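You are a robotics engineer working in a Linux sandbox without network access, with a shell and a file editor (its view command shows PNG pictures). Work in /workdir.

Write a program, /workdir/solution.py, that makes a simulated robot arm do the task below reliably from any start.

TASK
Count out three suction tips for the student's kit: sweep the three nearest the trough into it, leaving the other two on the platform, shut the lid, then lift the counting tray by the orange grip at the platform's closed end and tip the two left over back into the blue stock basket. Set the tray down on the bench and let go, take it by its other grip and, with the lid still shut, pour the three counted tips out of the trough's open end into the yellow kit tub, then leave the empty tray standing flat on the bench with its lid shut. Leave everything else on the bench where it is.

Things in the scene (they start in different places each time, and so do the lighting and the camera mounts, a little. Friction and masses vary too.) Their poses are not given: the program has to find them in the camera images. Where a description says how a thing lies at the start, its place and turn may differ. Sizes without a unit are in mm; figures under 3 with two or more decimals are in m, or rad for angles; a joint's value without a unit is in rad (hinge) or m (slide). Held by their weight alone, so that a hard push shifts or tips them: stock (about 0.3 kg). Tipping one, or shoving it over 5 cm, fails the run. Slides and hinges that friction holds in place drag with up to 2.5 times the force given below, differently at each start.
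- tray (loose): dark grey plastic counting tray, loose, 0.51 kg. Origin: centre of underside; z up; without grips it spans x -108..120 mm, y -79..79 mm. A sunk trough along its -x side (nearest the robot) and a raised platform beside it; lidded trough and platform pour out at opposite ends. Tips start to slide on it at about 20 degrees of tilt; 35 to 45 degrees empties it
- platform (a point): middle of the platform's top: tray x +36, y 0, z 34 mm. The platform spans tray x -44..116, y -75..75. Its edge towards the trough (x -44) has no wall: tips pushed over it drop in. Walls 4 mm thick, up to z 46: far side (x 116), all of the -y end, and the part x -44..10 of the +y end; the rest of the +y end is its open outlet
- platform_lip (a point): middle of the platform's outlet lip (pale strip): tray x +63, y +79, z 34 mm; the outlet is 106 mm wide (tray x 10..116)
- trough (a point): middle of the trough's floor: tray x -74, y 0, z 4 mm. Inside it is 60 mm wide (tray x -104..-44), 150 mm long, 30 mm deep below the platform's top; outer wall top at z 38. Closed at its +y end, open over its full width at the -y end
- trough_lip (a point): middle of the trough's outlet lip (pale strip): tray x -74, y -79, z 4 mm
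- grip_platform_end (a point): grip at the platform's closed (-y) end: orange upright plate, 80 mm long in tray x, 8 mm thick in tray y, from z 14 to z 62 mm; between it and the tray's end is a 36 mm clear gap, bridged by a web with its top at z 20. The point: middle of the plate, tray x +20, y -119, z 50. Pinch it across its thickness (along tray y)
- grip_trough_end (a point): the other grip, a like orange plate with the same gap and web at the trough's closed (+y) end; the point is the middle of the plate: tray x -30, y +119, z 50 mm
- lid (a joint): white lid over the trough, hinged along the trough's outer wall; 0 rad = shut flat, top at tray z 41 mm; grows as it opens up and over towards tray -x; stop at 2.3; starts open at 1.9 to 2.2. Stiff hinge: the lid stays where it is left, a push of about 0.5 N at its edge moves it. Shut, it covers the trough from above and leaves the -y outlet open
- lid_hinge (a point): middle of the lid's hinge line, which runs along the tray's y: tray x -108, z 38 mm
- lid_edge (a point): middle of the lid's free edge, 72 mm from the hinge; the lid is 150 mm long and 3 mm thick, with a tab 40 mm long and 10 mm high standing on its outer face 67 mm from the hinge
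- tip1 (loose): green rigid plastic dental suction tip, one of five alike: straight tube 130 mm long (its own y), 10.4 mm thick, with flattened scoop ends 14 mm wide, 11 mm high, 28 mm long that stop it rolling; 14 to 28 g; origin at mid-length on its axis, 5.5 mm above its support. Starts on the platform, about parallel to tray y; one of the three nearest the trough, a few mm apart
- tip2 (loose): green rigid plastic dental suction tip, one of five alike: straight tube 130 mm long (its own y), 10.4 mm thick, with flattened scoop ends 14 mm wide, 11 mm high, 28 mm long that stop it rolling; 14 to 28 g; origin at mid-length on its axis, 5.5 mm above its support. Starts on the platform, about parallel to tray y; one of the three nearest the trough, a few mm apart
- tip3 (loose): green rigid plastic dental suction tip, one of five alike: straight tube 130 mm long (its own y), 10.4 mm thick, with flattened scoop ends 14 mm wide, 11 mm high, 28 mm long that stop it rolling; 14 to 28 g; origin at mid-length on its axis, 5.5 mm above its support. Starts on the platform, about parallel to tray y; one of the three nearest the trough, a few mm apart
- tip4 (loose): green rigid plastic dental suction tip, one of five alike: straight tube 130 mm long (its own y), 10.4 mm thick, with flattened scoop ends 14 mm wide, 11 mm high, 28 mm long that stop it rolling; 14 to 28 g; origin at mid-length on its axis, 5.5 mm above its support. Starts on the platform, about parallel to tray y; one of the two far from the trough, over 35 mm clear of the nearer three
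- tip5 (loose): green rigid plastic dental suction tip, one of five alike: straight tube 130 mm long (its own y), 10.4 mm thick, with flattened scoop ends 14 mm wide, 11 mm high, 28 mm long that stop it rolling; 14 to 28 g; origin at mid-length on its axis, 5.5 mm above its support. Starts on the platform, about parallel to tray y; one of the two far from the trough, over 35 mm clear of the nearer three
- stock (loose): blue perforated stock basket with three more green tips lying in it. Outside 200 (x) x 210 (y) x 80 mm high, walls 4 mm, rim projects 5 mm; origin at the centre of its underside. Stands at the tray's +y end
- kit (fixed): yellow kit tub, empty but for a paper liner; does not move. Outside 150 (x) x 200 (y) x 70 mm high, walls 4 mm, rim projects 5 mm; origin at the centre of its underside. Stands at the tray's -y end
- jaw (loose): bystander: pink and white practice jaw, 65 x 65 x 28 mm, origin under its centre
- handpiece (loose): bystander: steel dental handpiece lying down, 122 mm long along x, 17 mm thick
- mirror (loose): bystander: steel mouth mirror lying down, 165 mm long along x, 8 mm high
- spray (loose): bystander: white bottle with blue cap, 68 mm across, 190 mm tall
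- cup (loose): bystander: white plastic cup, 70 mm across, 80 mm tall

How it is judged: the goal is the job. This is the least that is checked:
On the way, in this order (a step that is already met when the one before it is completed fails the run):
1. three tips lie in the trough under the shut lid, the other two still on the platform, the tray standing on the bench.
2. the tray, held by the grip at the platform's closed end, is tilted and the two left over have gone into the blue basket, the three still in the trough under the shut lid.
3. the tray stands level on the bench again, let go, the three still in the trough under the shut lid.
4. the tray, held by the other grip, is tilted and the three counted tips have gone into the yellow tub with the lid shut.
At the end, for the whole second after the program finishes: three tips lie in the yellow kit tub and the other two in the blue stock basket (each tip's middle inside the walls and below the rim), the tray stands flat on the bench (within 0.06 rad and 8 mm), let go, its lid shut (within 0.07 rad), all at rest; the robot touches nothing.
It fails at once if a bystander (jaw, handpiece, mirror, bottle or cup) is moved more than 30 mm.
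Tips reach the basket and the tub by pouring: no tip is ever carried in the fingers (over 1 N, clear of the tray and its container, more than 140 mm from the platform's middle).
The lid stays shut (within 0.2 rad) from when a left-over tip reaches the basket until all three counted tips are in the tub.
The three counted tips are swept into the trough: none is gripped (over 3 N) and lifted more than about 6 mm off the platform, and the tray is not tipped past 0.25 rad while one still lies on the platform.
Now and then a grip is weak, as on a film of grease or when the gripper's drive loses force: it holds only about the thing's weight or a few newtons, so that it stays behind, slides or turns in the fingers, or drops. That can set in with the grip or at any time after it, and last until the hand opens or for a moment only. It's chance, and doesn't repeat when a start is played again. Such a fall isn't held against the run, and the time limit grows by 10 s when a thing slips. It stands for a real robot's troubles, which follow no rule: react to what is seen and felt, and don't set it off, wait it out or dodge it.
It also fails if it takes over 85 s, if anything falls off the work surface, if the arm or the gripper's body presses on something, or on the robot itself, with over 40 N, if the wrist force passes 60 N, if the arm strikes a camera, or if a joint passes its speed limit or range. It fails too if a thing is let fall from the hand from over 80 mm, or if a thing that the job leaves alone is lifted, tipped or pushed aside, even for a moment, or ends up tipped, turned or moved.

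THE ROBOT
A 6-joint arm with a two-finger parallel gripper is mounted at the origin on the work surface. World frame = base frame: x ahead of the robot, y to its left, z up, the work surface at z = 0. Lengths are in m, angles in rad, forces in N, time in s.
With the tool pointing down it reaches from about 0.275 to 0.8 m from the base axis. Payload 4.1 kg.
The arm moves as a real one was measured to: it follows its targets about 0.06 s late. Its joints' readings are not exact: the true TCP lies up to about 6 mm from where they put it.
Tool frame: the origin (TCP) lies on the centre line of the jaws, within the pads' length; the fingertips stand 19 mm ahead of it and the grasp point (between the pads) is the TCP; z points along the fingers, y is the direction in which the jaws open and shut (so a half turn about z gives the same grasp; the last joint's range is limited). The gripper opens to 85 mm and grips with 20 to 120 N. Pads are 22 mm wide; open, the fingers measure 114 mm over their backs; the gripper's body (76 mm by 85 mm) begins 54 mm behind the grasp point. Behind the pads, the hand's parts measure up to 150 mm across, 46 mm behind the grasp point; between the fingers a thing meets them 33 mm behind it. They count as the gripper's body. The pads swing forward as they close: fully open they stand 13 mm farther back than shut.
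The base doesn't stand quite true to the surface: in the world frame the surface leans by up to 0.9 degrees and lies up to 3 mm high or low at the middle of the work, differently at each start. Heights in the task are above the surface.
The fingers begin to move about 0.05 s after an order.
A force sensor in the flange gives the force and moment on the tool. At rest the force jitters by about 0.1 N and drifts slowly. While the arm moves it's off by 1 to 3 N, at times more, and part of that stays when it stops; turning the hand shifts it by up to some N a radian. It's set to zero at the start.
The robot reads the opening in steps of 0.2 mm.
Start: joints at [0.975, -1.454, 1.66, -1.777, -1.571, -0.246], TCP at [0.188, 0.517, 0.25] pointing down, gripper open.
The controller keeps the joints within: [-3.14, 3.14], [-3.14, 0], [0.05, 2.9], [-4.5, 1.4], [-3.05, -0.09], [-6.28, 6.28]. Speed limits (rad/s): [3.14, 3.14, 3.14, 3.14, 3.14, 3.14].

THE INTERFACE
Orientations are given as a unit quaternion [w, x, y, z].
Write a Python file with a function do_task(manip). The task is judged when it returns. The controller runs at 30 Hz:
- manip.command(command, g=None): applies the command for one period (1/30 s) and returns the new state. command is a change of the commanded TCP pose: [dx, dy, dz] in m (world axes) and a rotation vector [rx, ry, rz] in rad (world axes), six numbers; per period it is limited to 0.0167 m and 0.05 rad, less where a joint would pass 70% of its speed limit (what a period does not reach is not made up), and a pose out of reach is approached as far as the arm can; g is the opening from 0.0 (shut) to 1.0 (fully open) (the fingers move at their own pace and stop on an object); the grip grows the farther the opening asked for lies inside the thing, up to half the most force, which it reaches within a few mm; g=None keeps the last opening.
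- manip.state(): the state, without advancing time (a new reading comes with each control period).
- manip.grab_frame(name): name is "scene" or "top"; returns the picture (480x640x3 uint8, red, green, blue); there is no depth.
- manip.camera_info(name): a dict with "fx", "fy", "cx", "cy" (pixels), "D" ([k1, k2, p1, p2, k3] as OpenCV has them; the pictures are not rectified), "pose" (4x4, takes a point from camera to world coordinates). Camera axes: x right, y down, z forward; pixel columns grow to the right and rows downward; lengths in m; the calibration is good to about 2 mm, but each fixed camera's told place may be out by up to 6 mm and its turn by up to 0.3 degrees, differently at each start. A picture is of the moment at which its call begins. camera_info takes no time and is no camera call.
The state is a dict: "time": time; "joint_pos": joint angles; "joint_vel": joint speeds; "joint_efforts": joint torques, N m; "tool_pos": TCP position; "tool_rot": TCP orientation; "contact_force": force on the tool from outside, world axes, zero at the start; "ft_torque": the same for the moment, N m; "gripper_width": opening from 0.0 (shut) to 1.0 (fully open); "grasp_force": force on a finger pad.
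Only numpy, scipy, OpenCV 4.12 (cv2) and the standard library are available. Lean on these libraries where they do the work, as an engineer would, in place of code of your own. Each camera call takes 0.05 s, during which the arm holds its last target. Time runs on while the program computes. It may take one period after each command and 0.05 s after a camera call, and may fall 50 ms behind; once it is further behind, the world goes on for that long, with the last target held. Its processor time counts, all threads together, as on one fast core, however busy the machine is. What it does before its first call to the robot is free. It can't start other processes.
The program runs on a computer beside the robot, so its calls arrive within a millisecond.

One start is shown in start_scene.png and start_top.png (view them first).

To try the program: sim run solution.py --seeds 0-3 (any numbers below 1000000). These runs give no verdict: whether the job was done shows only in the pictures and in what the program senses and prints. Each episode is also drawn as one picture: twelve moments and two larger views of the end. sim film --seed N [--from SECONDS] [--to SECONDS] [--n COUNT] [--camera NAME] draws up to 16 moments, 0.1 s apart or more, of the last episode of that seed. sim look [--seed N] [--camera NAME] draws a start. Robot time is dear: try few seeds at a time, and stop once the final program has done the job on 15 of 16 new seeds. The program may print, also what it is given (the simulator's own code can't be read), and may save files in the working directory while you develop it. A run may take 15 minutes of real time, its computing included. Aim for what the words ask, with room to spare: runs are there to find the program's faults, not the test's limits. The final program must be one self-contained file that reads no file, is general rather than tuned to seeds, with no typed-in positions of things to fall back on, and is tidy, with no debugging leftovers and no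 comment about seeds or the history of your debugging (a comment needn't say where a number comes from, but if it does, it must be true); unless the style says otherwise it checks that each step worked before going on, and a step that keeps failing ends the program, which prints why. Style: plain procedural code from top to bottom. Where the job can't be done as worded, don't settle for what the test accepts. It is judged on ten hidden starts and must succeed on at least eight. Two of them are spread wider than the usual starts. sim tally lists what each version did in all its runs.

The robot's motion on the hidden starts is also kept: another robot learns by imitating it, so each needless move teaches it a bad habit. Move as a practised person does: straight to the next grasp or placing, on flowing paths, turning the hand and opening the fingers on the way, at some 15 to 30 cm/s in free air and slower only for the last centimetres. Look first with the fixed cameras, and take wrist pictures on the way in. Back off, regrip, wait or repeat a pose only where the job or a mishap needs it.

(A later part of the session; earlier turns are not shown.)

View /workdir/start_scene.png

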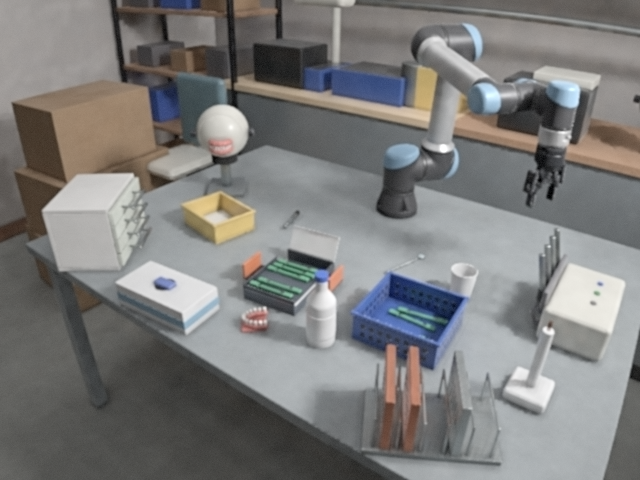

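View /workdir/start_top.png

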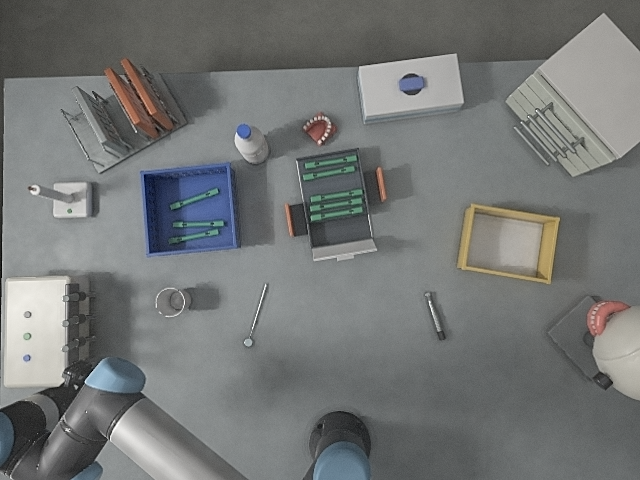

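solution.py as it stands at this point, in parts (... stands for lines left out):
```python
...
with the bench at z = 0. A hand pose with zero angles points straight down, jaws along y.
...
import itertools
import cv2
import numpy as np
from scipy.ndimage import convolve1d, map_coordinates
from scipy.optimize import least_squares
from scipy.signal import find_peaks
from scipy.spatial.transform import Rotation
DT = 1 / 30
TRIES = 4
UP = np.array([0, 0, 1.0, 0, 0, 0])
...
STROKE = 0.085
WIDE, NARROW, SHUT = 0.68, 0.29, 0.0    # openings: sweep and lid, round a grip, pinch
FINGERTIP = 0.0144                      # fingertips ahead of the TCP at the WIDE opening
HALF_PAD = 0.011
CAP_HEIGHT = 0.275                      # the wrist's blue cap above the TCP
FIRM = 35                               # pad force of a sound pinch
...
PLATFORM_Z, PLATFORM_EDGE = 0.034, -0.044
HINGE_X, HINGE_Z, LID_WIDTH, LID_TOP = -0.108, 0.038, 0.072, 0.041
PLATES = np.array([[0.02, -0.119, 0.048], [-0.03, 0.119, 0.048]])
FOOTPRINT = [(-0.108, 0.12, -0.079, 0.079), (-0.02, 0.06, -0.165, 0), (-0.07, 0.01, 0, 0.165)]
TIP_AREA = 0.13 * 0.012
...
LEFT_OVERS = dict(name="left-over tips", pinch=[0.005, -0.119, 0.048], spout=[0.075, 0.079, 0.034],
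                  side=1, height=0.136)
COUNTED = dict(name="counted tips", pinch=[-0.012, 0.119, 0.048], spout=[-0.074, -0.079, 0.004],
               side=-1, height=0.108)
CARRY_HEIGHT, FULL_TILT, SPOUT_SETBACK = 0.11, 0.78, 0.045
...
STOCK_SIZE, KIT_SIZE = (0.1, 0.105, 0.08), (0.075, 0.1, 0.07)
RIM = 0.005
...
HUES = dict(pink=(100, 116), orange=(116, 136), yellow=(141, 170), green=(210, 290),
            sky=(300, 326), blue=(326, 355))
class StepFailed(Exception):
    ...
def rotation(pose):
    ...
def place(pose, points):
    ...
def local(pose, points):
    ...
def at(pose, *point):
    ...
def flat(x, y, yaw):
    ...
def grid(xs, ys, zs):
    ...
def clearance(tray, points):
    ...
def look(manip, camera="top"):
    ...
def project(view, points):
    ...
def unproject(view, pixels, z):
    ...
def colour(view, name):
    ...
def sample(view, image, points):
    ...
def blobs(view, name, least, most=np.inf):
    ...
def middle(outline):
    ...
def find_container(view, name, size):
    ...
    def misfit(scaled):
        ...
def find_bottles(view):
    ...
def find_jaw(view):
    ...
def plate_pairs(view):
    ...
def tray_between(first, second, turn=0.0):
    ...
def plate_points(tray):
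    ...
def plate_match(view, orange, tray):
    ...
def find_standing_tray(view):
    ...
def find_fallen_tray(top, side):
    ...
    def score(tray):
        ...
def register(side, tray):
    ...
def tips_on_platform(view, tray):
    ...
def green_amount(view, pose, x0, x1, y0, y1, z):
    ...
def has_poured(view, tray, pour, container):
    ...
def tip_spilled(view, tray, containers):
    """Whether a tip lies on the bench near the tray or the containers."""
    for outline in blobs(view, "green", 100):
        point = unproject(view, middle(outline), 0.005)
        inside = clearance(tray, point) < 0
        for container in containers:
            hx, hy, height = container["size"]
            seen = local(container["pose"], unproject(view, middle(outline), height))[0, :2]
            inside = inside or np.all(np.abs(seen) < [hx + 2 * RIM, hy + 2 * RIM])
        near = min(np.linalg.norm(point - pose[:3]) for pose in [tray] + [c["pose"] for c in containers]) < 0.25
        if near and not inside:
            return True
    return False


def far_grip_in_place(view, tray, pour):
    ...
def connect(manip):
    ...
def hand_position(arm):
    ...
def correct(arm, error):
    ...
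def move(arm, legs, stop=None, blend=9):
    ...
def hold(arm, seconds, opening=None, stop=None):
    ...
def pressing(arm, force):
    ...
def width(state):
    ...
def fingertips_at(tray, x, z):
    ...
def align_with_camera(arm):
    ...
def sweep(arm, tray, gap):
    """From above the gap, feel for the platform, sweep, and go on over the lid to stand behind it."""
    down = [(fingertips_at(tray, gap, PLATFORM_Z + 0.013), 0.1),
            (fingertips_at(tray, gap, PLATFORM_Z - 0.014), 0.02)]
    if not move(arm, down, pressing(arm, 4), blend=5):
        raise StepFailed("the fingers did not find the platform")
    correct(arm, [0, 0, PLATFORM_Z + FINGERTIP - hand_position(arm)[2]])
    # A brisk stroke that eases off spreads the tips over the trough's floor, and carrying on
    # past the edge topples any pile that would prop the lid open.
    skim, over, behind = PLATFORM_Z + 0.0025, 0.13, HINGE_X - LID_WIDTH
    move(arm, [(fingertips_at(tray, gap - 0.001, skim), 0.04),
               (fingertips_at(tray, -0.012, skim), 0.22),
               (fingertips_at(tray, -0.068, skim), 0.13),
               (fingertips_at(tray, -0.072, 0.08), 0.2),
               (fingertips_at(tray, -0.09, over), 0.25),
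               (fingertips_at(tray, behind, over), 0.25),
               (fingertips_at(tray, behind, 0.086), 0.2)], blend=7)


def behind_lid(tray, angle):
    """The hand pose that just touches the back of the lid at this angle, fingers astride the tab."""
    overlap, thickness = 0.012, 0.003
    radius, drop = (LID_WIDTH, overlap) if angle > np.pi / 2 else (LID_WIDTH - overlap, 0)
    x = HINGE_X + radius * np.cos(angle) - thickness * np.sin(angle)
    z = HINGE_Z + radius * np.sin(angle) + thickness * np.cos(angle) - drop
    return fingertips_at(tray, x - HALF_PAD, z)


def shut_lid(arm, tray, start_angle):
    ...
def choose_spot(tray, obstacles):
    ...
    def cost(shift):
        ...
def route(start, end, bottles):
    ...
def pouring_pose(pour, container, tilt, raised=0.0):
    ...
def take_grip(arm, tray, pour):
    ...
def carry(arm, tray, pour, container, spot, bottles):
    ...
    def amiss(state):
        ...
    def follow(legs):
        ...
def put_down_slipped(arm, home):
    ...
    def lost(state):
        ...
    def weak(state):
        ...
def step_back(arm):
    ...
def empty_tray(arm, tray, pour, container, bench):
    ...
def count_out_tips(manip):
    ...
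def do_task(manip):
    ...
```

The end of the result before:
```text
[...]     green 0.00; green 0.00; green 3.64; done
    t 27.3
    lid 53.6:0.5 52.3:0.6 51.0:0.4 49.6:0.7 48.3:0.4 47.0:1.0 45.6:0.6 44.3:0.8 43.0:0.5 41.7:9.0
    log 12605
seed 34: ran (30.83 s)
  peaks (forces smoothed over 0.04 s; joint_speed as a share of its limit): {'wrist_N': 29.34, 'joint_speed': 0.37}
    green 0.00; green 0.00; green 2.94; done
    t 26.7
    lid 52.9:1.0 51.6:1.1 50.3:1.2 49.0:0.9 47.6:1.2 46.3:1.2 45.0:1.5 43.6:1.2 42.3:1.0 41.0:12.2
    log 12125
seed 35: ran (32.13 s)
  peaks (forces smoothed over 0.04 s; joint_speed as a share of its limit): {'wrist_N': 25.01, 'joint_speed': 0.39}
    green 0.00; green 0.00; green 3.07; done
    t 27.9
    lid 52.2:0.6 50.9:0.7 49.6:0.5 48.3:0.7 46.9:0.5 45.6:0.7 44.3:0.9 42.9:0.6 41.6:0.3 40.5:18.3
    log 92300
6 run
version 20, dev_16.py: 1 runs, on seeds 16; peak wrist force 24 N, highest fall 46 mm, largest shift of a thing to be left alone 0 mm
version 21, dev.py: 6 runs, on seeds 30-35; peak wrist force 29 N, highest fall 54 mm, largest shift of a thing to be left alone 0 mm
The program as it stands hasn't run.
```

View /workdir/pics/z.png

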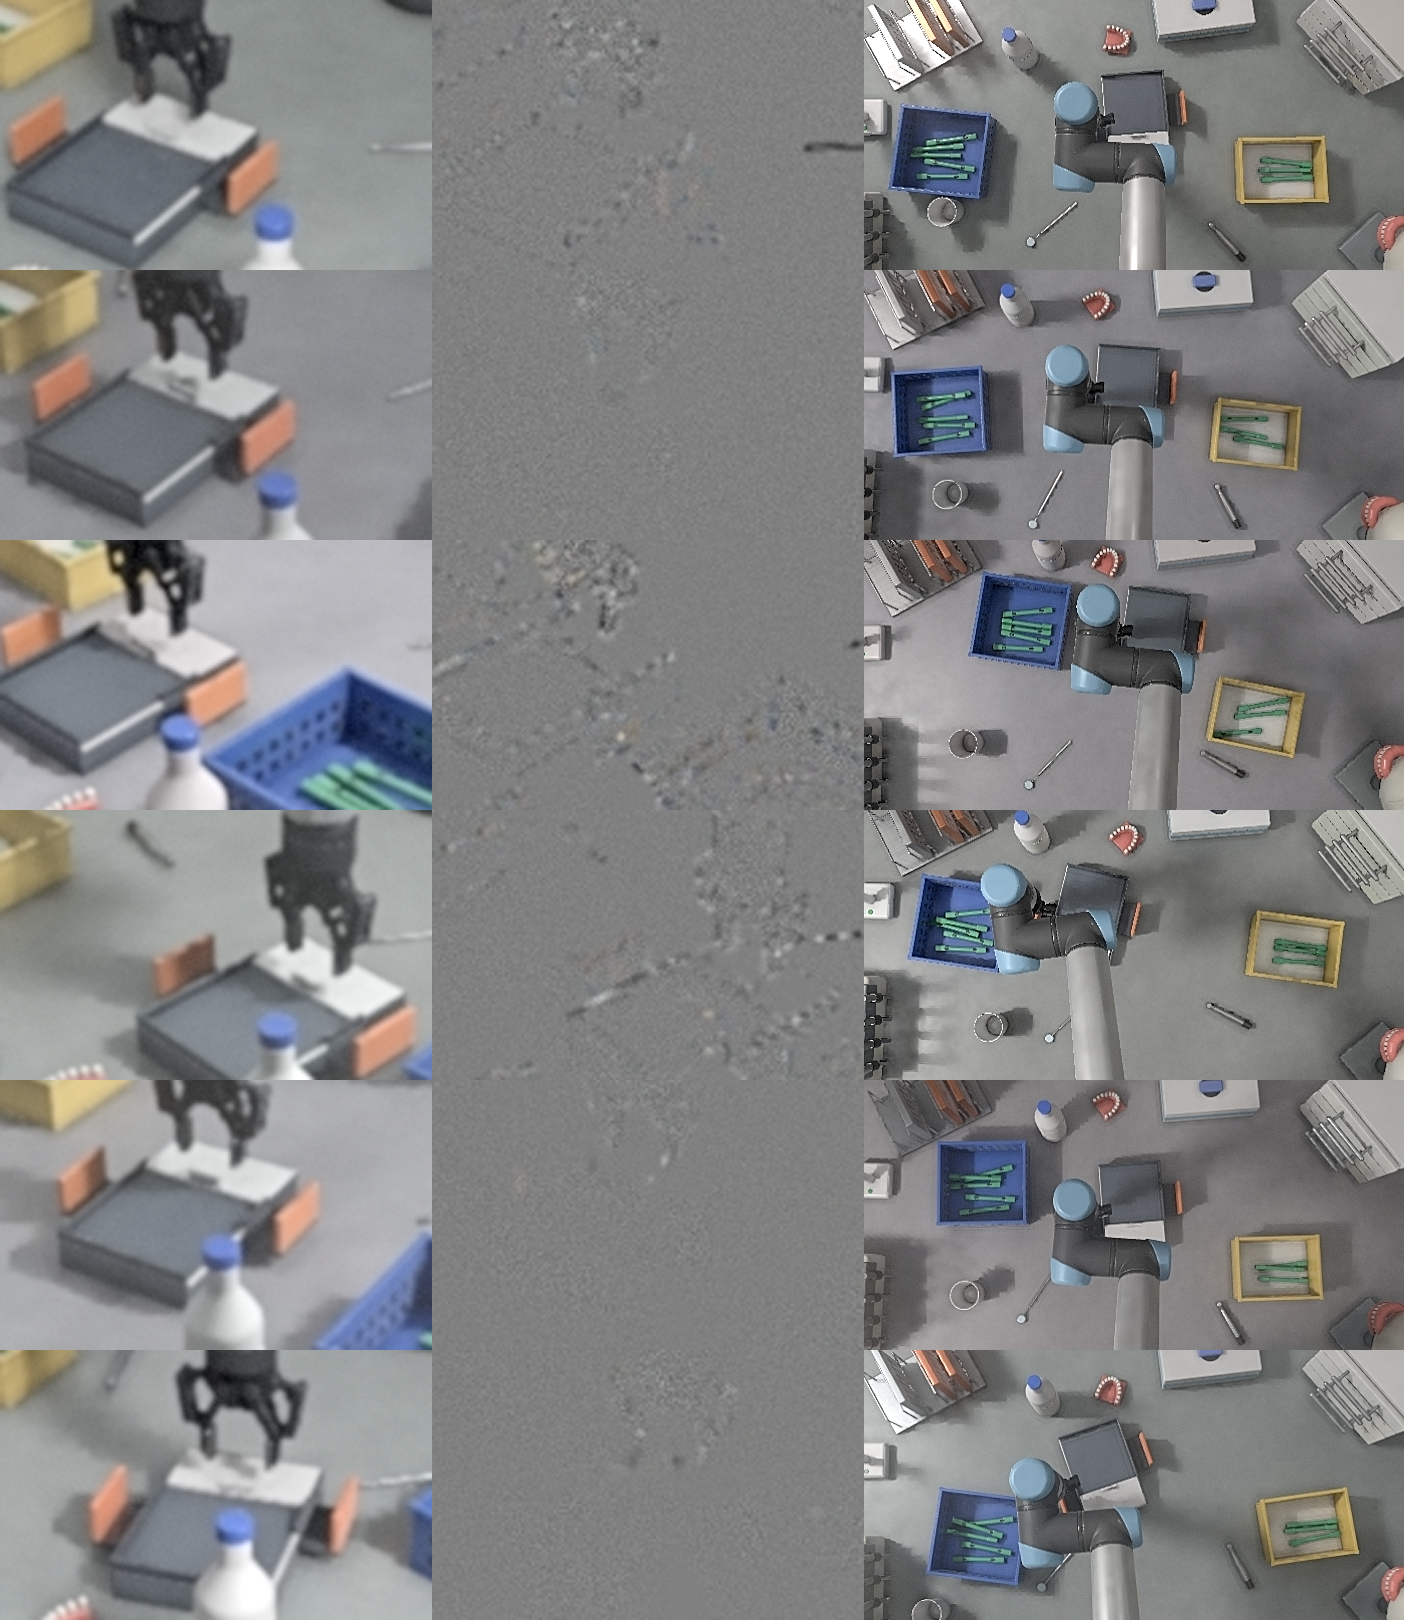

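```bash
cd /workdir; python3 - <<'E'
s=open('solution.py').read()
for a,b in [('''    overlap, thickness = 0.012, 0.003
    radius, drop = (LID_WIDTH, overlap) if angle > np.pi / 2 else (LID_WIDTH - overlap, 0)
''','''    thickness = 0.003
    # Leaning back, the lid is pushed at its edge by the fingers' sides; past upright, by their tips.
    radius, drop = (LID_WIDTH, 0.009) if angle > np.pi / 2 else (LID_WIDTH - 0.012, 0)
'''),('behind, 0.086)','behind, 0.087)'),
('''        near = min(np.linalg.norm(point - pose[:3]) for pose in [tray] + [c["pose"] for c in containers]) < 0.25
        if near and not inside:''','''        poses = [tray] + [container["pose"] for container in containers]
        if not inside and min(np.linalg.norm(point - pose[:3]) for pose in poses) < 0.25:''')]:
    assert s.count(a)==1,a; s=s.replace(a,b)
open('solution.py','w').write(s)
E
sed -n '290,560p' solution.py; awk 'length>118' solution.py; sim run solution.py --seeds 1000-1015 | grep -v -E "printed" > o.txt; grep -v drawn o.txt; sim tally | tail -2
python3 - <<'E'
import cv2,re,numpy as np
fs=re.findall(r'picture: (\S+)',open('/workdir/o.txt').read()); print(len(fs))
ims=[cv2.imread(f)[675:] for f in fs]
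o=[i[70:330,40:560] for i in ims]; o2=[i[130:390,660:1180] for i in ims]
for n,a in(('z',o),('z1',o2)):
    while len(a)%4:a.append(a[0]*0)
    cv2.imwrite(f'/workdir/pics/{n}.png',np.vstack([np.hstack(a[i:i+4]) for i in range(0,len(a),4)]))
E
```

View /workdir/pics/z.png

View /workdir/pics/z1.png

```text

# ---------------------------------------------------------------- moving

def connect(manip):
    """The arm's record: its commanded pose, and the bench frame's offset from the arm's own."""
    state = manip.state()
    turn = Rotation.from_quat(np.roll(state["tool_rot"], -1)) * Rotation.from_euler("x", np.pi)
    return dict(manip=manip, aim=np.r_[state["tool_pos"], turn.as_euler("xyz")], offset=np.zeros(3))


def hand_position(arm):
    return arm["manip"].state()["tool_pos"] + arm["offset"]


def correct(arm, error):
    """Book that the hand is really this far from where it was thought to be."""
    arm["offset"] += error
    arm["aim"][:3] += error


def move(arm, legs, stop=None, blend=9):
    """Run through legs of (pose, speed[, opening]), rounded off over `blend` periods.

    Returns True if stop(state) cut the move short.
    """
    poses, openings = [arm["aim"]], [None] * (blend // 2)
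    for pose, speed, *opening in legs:
        change = pose - poses[-1]
        length = max(np.linalg.norm(change[:3]), 0.25 * np.linalg.norm(change[3:]))
        count = max(1, round(length / speed / DT))
        poses += list(np.linspace(poses[-1], pose, count + 1)[1:])
        openings += (opening or [None]) * count
    window = np.hanning(blend + 2)[1:-1]
    padded = np.pad(poses, ((blend // 2, blend // 2), (0, 0)), "edge")
    path = convolve1d(padded, window / window.sum(), axis=0, mode="nearest")[1:]
    for pose, opening in itertools.zip_longest(path, openings):
        turn = (rotation(pose) * rotation(arm["aim"]).inv()).as_rotvec()
        state = arm["manip"].command(np.r_[pose[:3] - arm["aim"][:3], turn], opening)
        arm["aim"] = pose
        if stop and stop(state):
            return True
    return False


def hold(arm, seconds, opening=None, stop=None):
    """Stand still; returns True as soon as stop(state) holds."""
    for _ in range(round(seconds / DT)):
        state = arm["manip"].command(np.zeros(6), opening)
        if stop and stop(state):
            return True
    return False


def pressing(arm, force):
    """A test for being pushed up by this much more than now."""
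    rest = arm["manip"].state()["contact_force"][2]
    return lambda state: state["contact_force"][2] - rest > force


def width(state):
    return state["gripper_width"] * STROKE


def fingertips_at(tray, x, z):
    return at(tray, x, 0, z + FINGERTIP)


# ---------------------------------------------------------------- sweeping and the lid

def align_with_camera(arm):
    """Take out the disagreement between arm and top camera by sighting the wrist's cap."""
    cap = hand_position(arm) + [0, 0, CAP_HEIGHT]
    view = look(arm["manip"])
    errors = [unproject(view, middle(o), cap[2])[0] - cap for o in blobs(view, "sky", 700)]
    errors = [e for e in errors if np.linalg.norm(e) < 0.025]
    if not errors:
        raise StepFailed("the wrist is not where the top camera should see it")
    correct(arm, errors[0])


def sweep(arm, tray, gap):
    """From above the gap, feel for the platform, sweep, and go on over the lid to stand behind it."""
    down = [(fingertips_at(tray, gap, PLATFORM_Z + 0.013), 0.1),
            (fingertips_at(tray, gap, PLATFORM_Z - 0.014), 0.02)]
    if not move(arm, down, pressing(arm, 4), blend=5):
        raise StepFailed("the fingers did not find the platform")
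    correct(arm, [0, 0, PLATFORM_Z + FINGERTIP - hand_position(arm)[2]])
    # A brisk stroke that eases off spreads the tips over the trough's floor, and carrying on
    # past the edge topples any pile that would prop the lid open.
    skim, over, behind = PLATFORM_Z + 0.0025, 0.13, HINGE_X - LID_WIDTH
    move(arm, [(fingertips_at(tray, gap - 0.001, skim), 0.04),
               (fingertips_at(tray, -0.012, skim), 0.22),
               (fingertips_at(tray, -0.068, skim), 0.13),
               (fingertips_at(tray, -0.072, 0.08), 0.2),
               (fingertips_at(tray, -0.09, over), 0.25),
               (fingertips_at(tray, behind, over), 0.25),
               (fingertips_at(tray, behind, 0.087), 0.2)], blend=7)


def behind_lid(tray, angle):
    """The hand pose that just touches the back of the lid at this angle, fingers astride the tab."""
    thickness = 0.003
    # Leaning back, the lid is pushed at its edge by the fingers' sides; past upright, by their tips.
    radius, drop = (LID_WIDTH, 0.009) if angle > np.pi / 2 else (LID_WIDTH - 0.012, 0)
    x = HINGE_X + radius * np.cos(angle) - thickness * np.sin(angle)
    z = HINGE_Z + radius * np.sin(angle) + thickness * np.cos(angle) - drop
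    return fingertips_at(tray, x - HALF_PAD, z)


def shut_lid(arm, tray, start_angle):
    """Follow the lid round its hinge and feel it seat."""
    legs = [(behind_lid(tray, angle), 0.13) for angle in np.linspace(start_angle, 0.12, 14)]
    seat = behind_lid(tray, 0) - 0.006 * UP
    move(arm, legs + [(seat, 0.02)], pressing(arm, 7), blend=7)
    retries = 2
    while not -0.005 < hand_position(arm)[2] - FINGERTIP - LID_TOP < 0.0035:
        if not retries:
            raise StepFailed("the lid does not shut")
        retries -= 1
        move(arm, [(arm["aim"] + 0.008 * UP, 0.05)])
        move(arm, [(seat, 0.02)], pressing(arm, 12))


# ---------------------------------------------------------------- pouring

def choose_spot(tray, obstacles):
    """Where to stand the tray: where it stood, eased away from anything that crowds it."""
    def cost(shift):
        spot = at(tray, *shift)
        return np.linalg.norm(shift) + 5 * sum(max(0, 0.012 - clearance(spot, o)) for o in obstacles)

    return at(tray, *min(grid([0, -0.008, -0.016], np.arange(0, -0.041, -0.008), [0]), key=cost))


def route(start, end, bottles):
    """Tray poses from start to end, bowed towards the robot if a bottle is in the way."""
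    wanted = min(0.025, clearance(start, bottles), clearance(end, bottles)) - 0.002
    for bow in np.arange(0, 0.1, 0.03):
        via = (start + end) / 2 - [bow, 0, 0, 0, 0, 0]
        passed = np.vstack([np.linspace(start, via, 6), np.linspace(via, end, 6)])
        if min(clearance(pose, bottles) for pose in passed) >= wanted:
            break
    return [via, end]


def pouring_pose(pour, container, tilt, raised=0.0):
    """The tray's pose with its spout over the near half of the container."""
    pose = np.array([0, 0, 0, -pour["side"] * tilt, 0, 0.6 * container["pose"][5]])
    spout = place(container["pose"], [0, -pour["side"] * SPOUT_SETBACK, pour["height"] + raised])
    pose[:3] = spout - place(pose, pour["spout"])
    return pose


def take_grip(arm, tray, pour):
    """Come down over the grip and pinch it. Returns whether the pinch is sound."""
    goal = at(tray, *pour["pinch"])
    if np.linalg.norm(goal[:3] - arm["aim"][:3]) > 0.015:
        above = goal + np.r_[rotation(tray).apply([0, 0, 0.055]), 0, 0, 0]
        clear, over = arm["aim"].copy(), above.copy()
        clear[2] = max(clear[2], above[2])
        over[2] = (clear[2] + above[2]) / 2
        bumped = pressing(arm, 12)
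        move(arm, [(clear, 0.22), (over, 0.28, NARROW), ((above + goal) / 2, 0.2), (goal, 0.1)],
             lambda state: np.linalg.norm(goal - arm["aim"]) < 0.045 and bumped(state))
        if np.linalg.norm(goal - arm["aim"]) > 0.01:
            return False
    return hold(arm, 0.6, SHUT, lambda state: state["grasp_force"] > 50 and 0.005 < width(state) < 0.01)


def carry(arm, tray, pour, container, spot, bottles):
    """Lift the pinched tray, pour it into the container if one is given, and stand it on the spot.

    Returns False as soon as the grip is felt to weaken or the tray meets something.
    """
    pinch = local(tray, arm["aim"][:3])
    pinched, bumped = width(arm["manip"].state()), pressing(arm, 12)

    def amiss(state):
        return state["grasp_force"] < FIRM or abs(width(state) - pinched) > 0.0015 or bumped(state)

    def follow(legs):
        stopped = move(arm, [(at(pose, *pinch), speed) for pose, speed in legs], amiss, blend=13)
        if stopped and bumped(arm["manip"].state()):
            move(arm, [(arm["aim"] + 0.003 * UP, 0.05)], blend=3)
        return not stopped

    lowest = place(tray, grid([-0.108, 0.12], [-0.1, 0.1], [0]))[:, 2].min()
    legs = [(tray + 0.012 * UP, 0.08), (tray + (CARRY_HEIGHT - lowest) * UP, 0.2)]
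    leave = legs[-1][0]
    if container:
        level = pouring_pose(pour, container, 0)
        level[2] = CARRY_HEIGHT
        legs += [(pose, 0.24) for pose in route(leave, level, bottles)]
        legs += [(pouring_pose(pour, container, tilt), 0.13) for tilt in np.linspace(0.13, FULL_TILT, 6)]
        if not follow(legs) or hold(arm, 0.3, stop=amiss):
            return False
        # Rising as the tray rights itself frees a tip that has come to lean on the spout.
        leave = pouring_pose(pour, container, 0.25, 0.02)
        legs = [(pouring_pose(pour, container, 0.7, 0.025), 0.15),
                (pouring_pose(pour, container, 0.45, 0.025), 0.22), (leave, 0.22)]
    legs += [(pose, 0.26) for pose in route(leave, spot + CARRY_HEIGHT * UP, bottles)]
    legs += [(spot + 0.02 * UP, 0.2), (spot, 0.035)]
    return follow(legs) or np.linalg.norm(arm["aim"] - at(spot, *pinch)) < 0.01


def put_down_slipped(arm, home):
    """Get a slipped tray on to support: at home if the grip will carry it there, else straight down."""
    def lost(state):
        return width(state) < 0.003 or state["grasp_force"] < 1

    def weak(state):
        return lost(state) or state["grasp_force"] < FIRM

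    hold(arm, 0.15)
    if not weak(arm["manip"].state()) and np.linalg.norm((home - arm["aim"])[:2]) > 0.04:
        move(arm, [(arm["aim"] + 0.04 * UP, 0.15), (home + (CARRY_HEIGHT + 0.04) * UP, 0.2),
                   (home + 0.06 * UP, 0.15)], weak)
    if not lost(arm["manip"].state()):
        below, bumped = arm["aim"].copy(), pressing(arm, 7)
        below[2] = home[2]
        move(arm, [(below, 0.03)], lambda state: lost(state) or bumped(state), blend=5)


def step_back(arm):
    """Rise and draw aside so that both cameras see the tray."""
    risen = arm["aim"] + np.r_[rotation(arm["aim"]).apply([0, 0, 0.06]), 0, 0, 0]
    bearing = np.arctan2(risen[1], risen[0])
    bearing += -0.7 if bearing > 0.35 else 0.6
    aside = np.array([0.34 * np.cos(bearing), 0.34 * np.sin(bearing), max(risen[2], 0.24), 0, 0, 0])
    high = risen.copy()
    high[2] = aside[2]
    move(arm, [(risen, 0.15), (high, 0.25), (aside, 0.28)])


def empty_tray(arm, tray, pour, container, bench):
    """One pour, from taking the grip to letting go of the standing tray. Returns the tray's pose."""
    manip, spot = arm["manip"], bench["spot"]
    poured = jolted = False
    for _ in range(TRIES):
        if take_grip(arm, tray, pour):
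            if carry(arm, tray, pour, None if poured else container, spot, bench["bottles"]):
                tray = spot
            else:
                print(f"the tray slipped or met something while serving the {pour['name']}")
                put_down_slipped(arm, at(spot, *pour["pinch"]))
        hold(arm, 0.4, NARROW, lambda state: width(state) > 0.02)

        view = look(manip)
        at_grip = np.linalg.norm(arm["aim"] - at(tray, *pour["pinch"])) < 0.015
        if not (at_grip and far_grip_in_place(view, tray, pour)):
            step_back(arm)
            view, side = look(manip), look(manip, "scene")
            side["pose"][:3, 3] += register(bench["side_view"], bench["tray_start"])
            tray, jolted = find_fallen_tray(view, side), True
        if tip_spilled(view, tray, bench["containers"]):
            raise StepFailed("a tip has fallen on the bench")
        poured = has_poured(view, tray, pour, container)

        standing = np.abs(tray[2:5]).max() < 0.001
        if standing and jolted:
            move(arm, [(arm["aim"] + max(0, 0.12 - arm["aim"][2]) * UP, 0.2),
                       (behind_lid(tray, 1.0) + 0.04 * UP, 0.25, WIDE)])
            shut_lid(arm, tray, 1.0)
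            jolted = False
        if poured and standing and np.linalg.norm(tray[:2] - spot[:2]) < 0.02:
            return tray
    raise StepFailed(f"could not pour the {pour['name']} and stand the tray up again")


# ---------------------------------------------------------------- the job

seed 1000: ran (29.87 s)
  peaks (forces smoothed over 0.04 s; joint_speed as a share of its limit): {'wrist_N': 19.32, 'joint_speed': 0.36}
    the tray slipped or met something while serving the left-over tips
    the tray slipped or met something while serving the counted tips
    done
seed 1001: ran (28.53 s)
  peaks (forces smoothed over 0.04 s; joint_speed as a share of its limit): {'wrist_N': 17.41, 'joint_speed': 0.34}
    done
seed 1002: ran (28.7 s)
  peaks (forces smoothed over 0.04 s; joint_speed as a share of its limit): {'wrist_N': 24.09, 'joint_speed': 0.36}
    done
seed 1003: ran (29.92 s)
  peaks (forces smoothed over 0.04 s; joint_speed as a share of its limit): {'wrist_N': 23.1, 'joint_speed': 0.38}
    the tray slipped or met something while serving the left-over tips
    done
seed 1004: ran (28.5 s)
  peaks (forces smoothed over 0.04 s; joint_speed as a share of its limit): {'wrist_N': 25.0, 'joint_speed': 0.38}
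    done
seed 1005: ran (27.67 s)
  peaks (forces smoothed over 0.04 s; joint_speed as a share of its limit): {'wrist_N': 26.08, 'joint_speed': 0.36}
    done
seed 1006: ran (28.97 s)
  peaks (forces smoothed over 0.04 s; joint_speed as a share of its limit): {'wrist_N': 20.23, 'joint_speed': 0.38}
    done
seed 1007: ran (29.2 s)
  peaks (forces smoothed over 0.04 s; joint_speed as a share of its limit): {'wrist_N': 28.72, 'joint_speed': 0.4}
    done
seed 1008: ran (29.43 s)
  peaks (forces smoothed over 0.04 s; joint_speed as a share of its limit): {'wrist_N': 26.77, 'joint_speed': 0.37}
    done
seed 1009: ran (27.93 s)
  peaks (forces smoothed over 0.04 s; joint_speed as a share of its limit): {'wrist_N': 25.69, 'joint_speed': 0.33}
    done
seed 1010: ran (27.43 s)
  peaks (forces smoothed over 0.04 s; joint_speed as a share of its limit): {'wrist_N': 22.61, 'joint_speed': 0.31}
    done
seed 1011: ran (27.73 s)
  peaks (forces smoothed over 0.04 s; joint_speed as a share of its limit): {'wrist_N': 23.46, 'joint_speed': 0.36}
    done
seed 1012: ran (29.73 s)
  peaks (forces smoothed over 0.04 s; joint_speed as a share of its limit): {'wrist_N': 17.98, 'joint_speed': 0.38}
    done
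seed 1013: ran (27.77 s)
  peaks (forces smoothed over 0.04 s; joint_speed as a share of its limit): {'wrist_N': 23.84, 'joint_speed': 0.33}
    done
seed 1014: ran (28.03 s)
  peaks (forces smoothed over 0.04 s; joint_speed as a share of its limit): {'wrist_N': 25.01, 'joint_speed': 0.35}
    done
seed 1015: ran (27.93 s)
  peaks (forces smoothed over 0.04 s; joint_speed as a share of its limit): {'wrist_N': 25.2, 'joint_speed': 0.38}
    done
16 run
version 21, dev.py: 6 runs, on seeds 30-35; peak wrist force 29 N, highest fall 54 mm, largest shift of a thing to be left alone 0 mm
version 22, solution.py as it stands: 16 runs, on seeds 1000-1015; peak wrist force 29 N, highest fall 57 mm, largest shift of a thing to be left alone 0 mm
16
```

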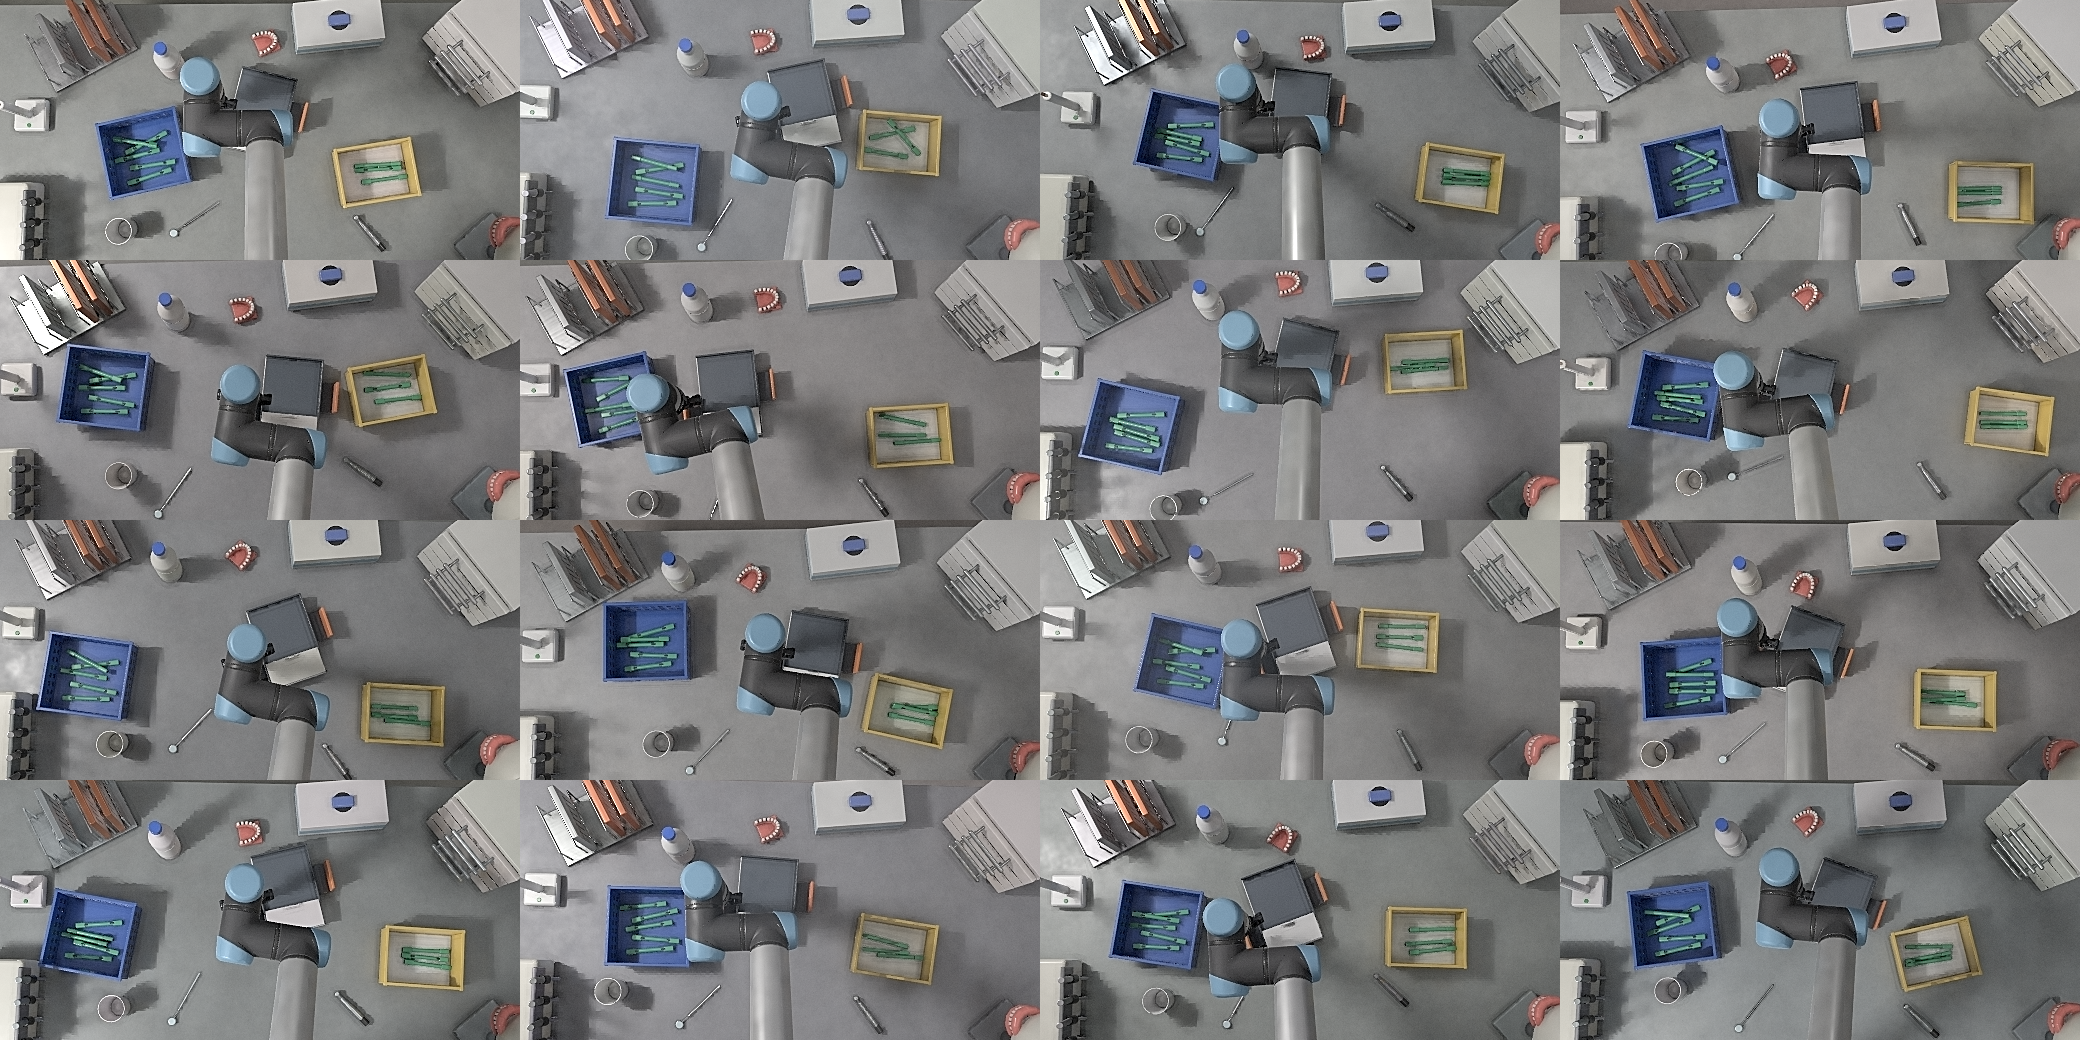

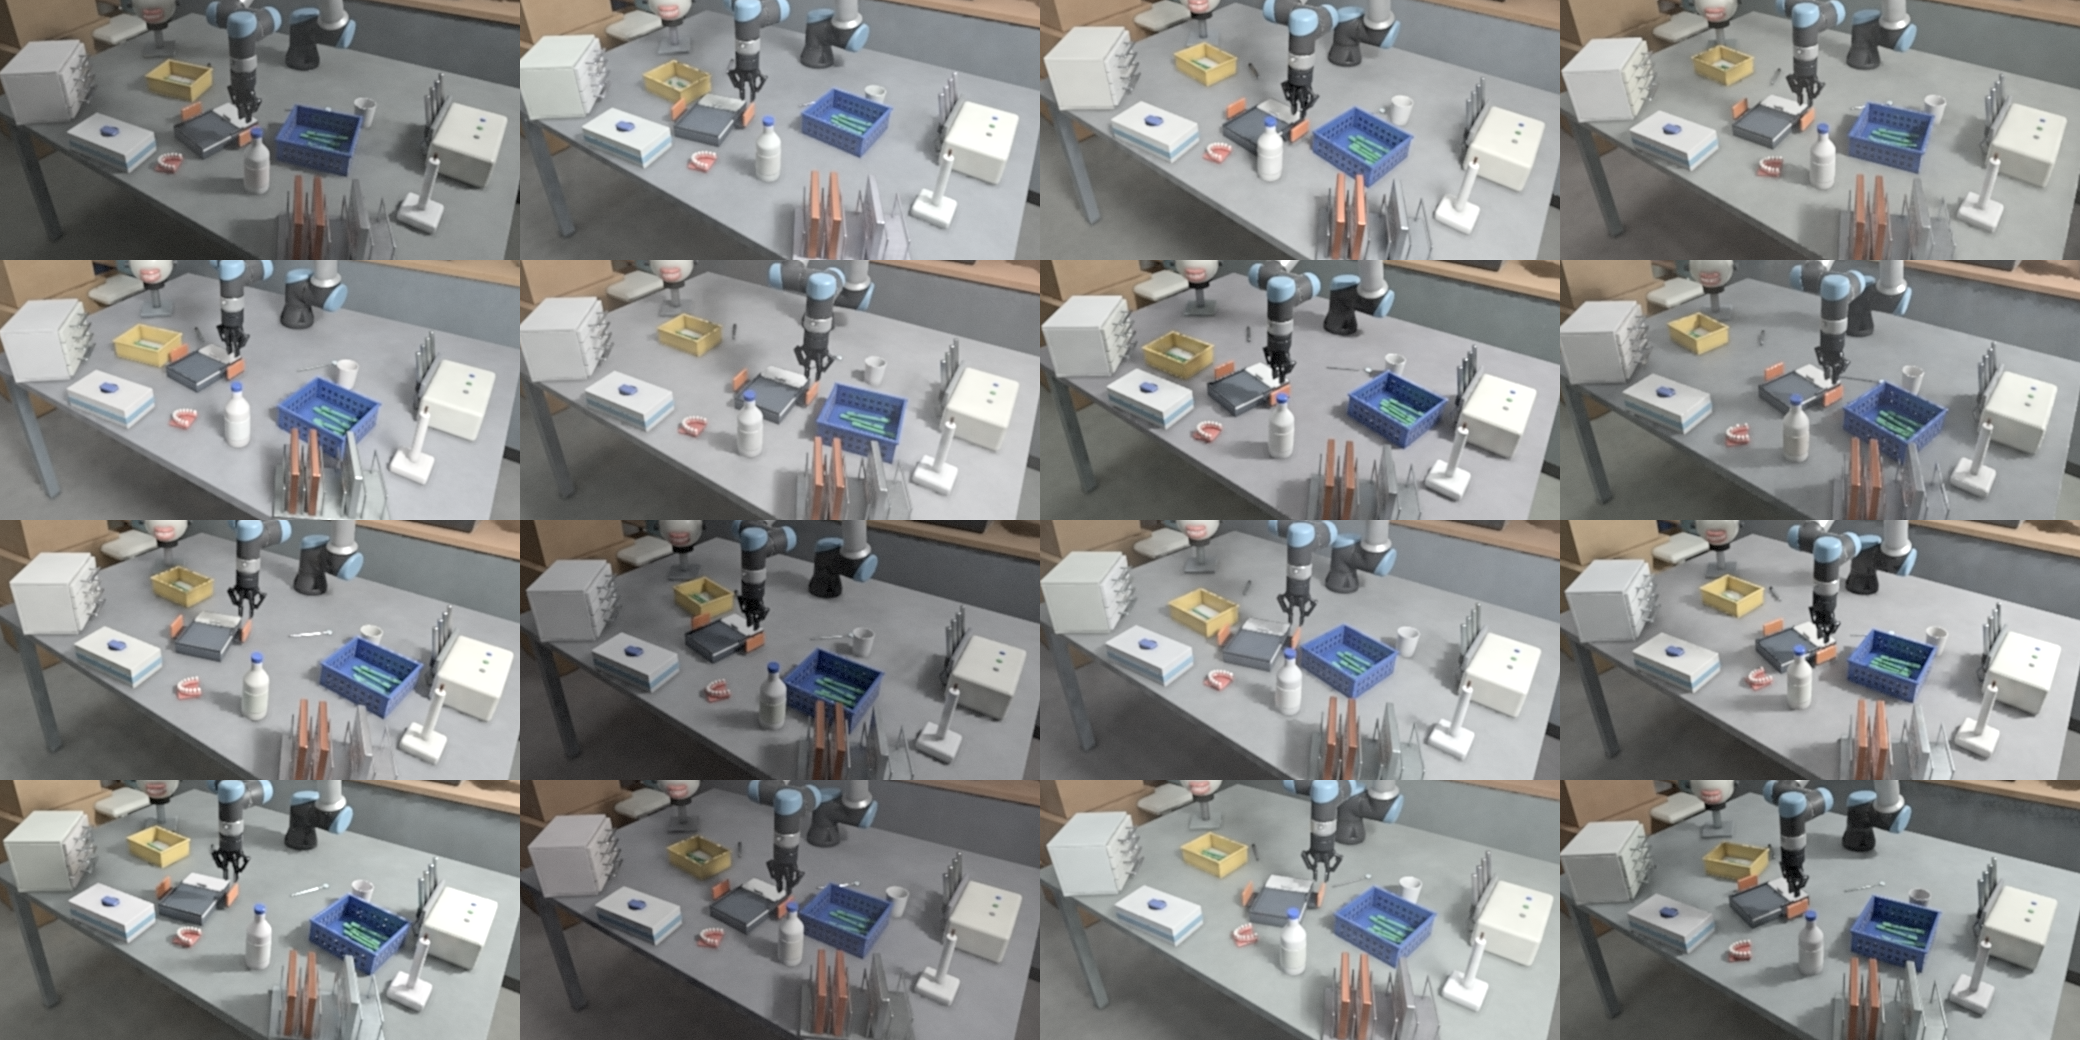

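```bash
cd /workdir; python3 - <<'E'
import cv2,re,numpy as np
fs=re.findall(r'picture: (\S+)',open('o.txt').read()); o=[]
for f in fs:
    im=cv2.imread(f)[675:,:600]; h=cv2.cvtColor(im,cv2.COLOR_BGR2HSV); row=[]
    for lo,hi in(((17,90,60),(32,255,255)),((106,100,35),(125,255,255))):
        k=max(cv2.findContours(cv2.inRange(h,lo,hi),0,2)[0],key=lambda c:cv2.contourArea(cv2.convexHull(c))); x,y,w,hh=cv2.boundingRect(k); x+=w//2;y+=hh//2
        row.append(cv2.resize(im[y-42:y+42,x-42:x+42],None,fx=3,fy=3,interpolation=2))
    o.append(np.hstack(row))
cv2.imwrite('pics/z.png',np.vstack([np.hstack(o[i:i+4]) for i in range(0,16,4)]))
E
sim tally | cut -c1-150 | tail -16; rm -f dev.py
```

View /workdir/pics/z.png

```text
versions 1-10: 42 runs
version 11, dev_14.py: 1 runs, on seeds 14; peak wrist force 20 N, highest fall 49 mm, largest shift of a thing to be left alone 0 mm
version 12, dev_15.py: 1 runs, on seeds 15; peak wrist force 56 N, highest fall 31 mm, largest shift of a thing to be left alone 0 mm
version 13, dev.py: 12 runs, on seeds 12-23; peak wrist force 30 N, highest fall 17 mm, largest shift of a thing to be left alone 0 mm
version 14, dev_11.py: 1 runs, on seeds 11; peak wrist force 21 N, highest fall 58 mm, largest shift of a thing to be left alone 37 mm
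version 15, dev_12.py: 1 runs, on seeds 12; peak wrist force 27 N, highest fall 59 mm, largest shift of a thing to be left alone 0 mm
version 16, dev_14.py: 1 runs, on seeds 14; peak wrist force 41 N, highest fall 48 mm, largest shift of a thing to be left alone 0 mm
version 17, dev_15.py: 1 runs, on seeds 15; peak wrist force 26 N, highest fall 45 mm, largest shift of a thing to be left alone 0 mm
version 18, dev_16.py: 1 runs, on seeds 16; peak wrist force 50 N, highest fall 46 mm, largest shift of a thing to be left alone 0 mm
version 19, dev_17.py: 1 runs, on seeds 17; peak wrist force 25 N, highest fall 82 mm, largest shift of a thing to be left alone 0 mm
version 20, dev_16.py: 1 runs, on seeds 16; peak wrist force 24 N, highest fall 46 mm, largest shift of a thing to be left alone 0 mm
version 21, dev.py: 6 runs, on seeds 30-35; peak wrist force 29 N, highest fall 54 mm, largest shift of a thing to be left alone 0 mm
version 22, solution.py as it stands: 16 runs, on seeds 1000-1015; peak wrist force 29 N, highest fall 57 mm, largest shift of a thing to be left alon
```

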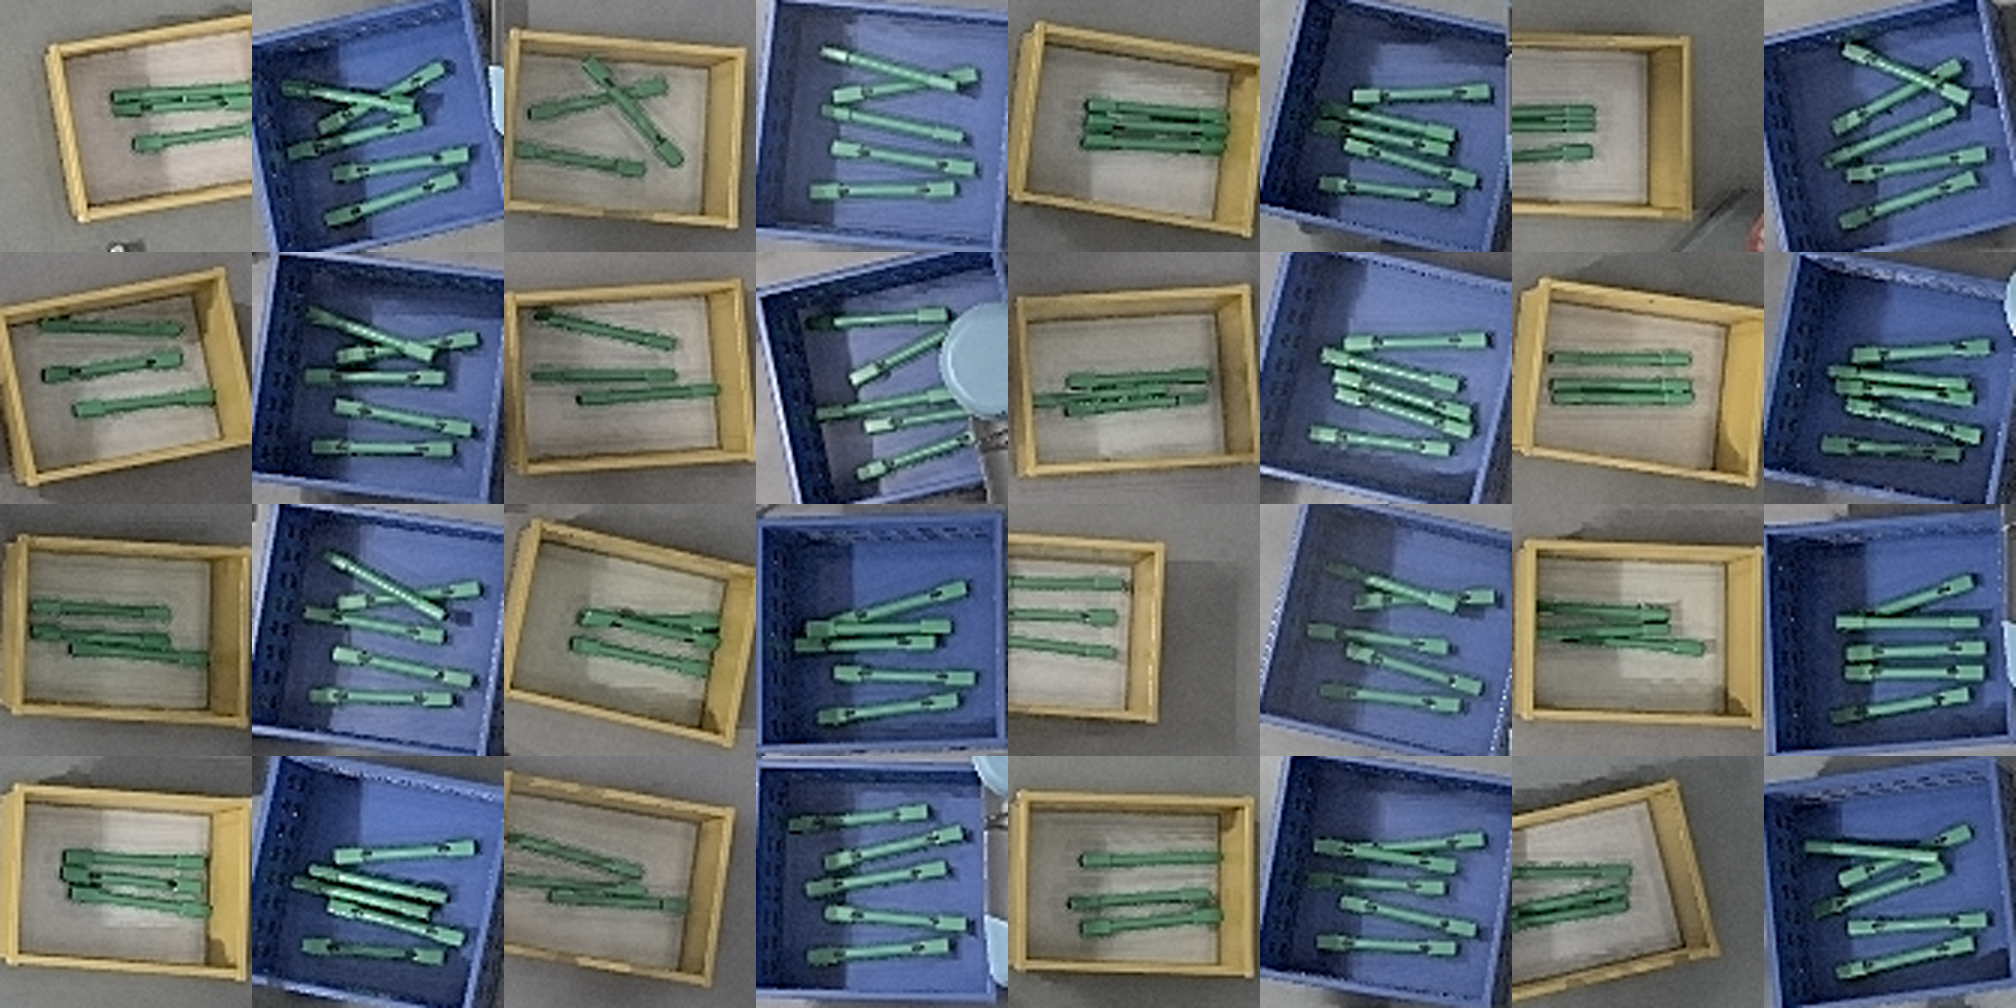

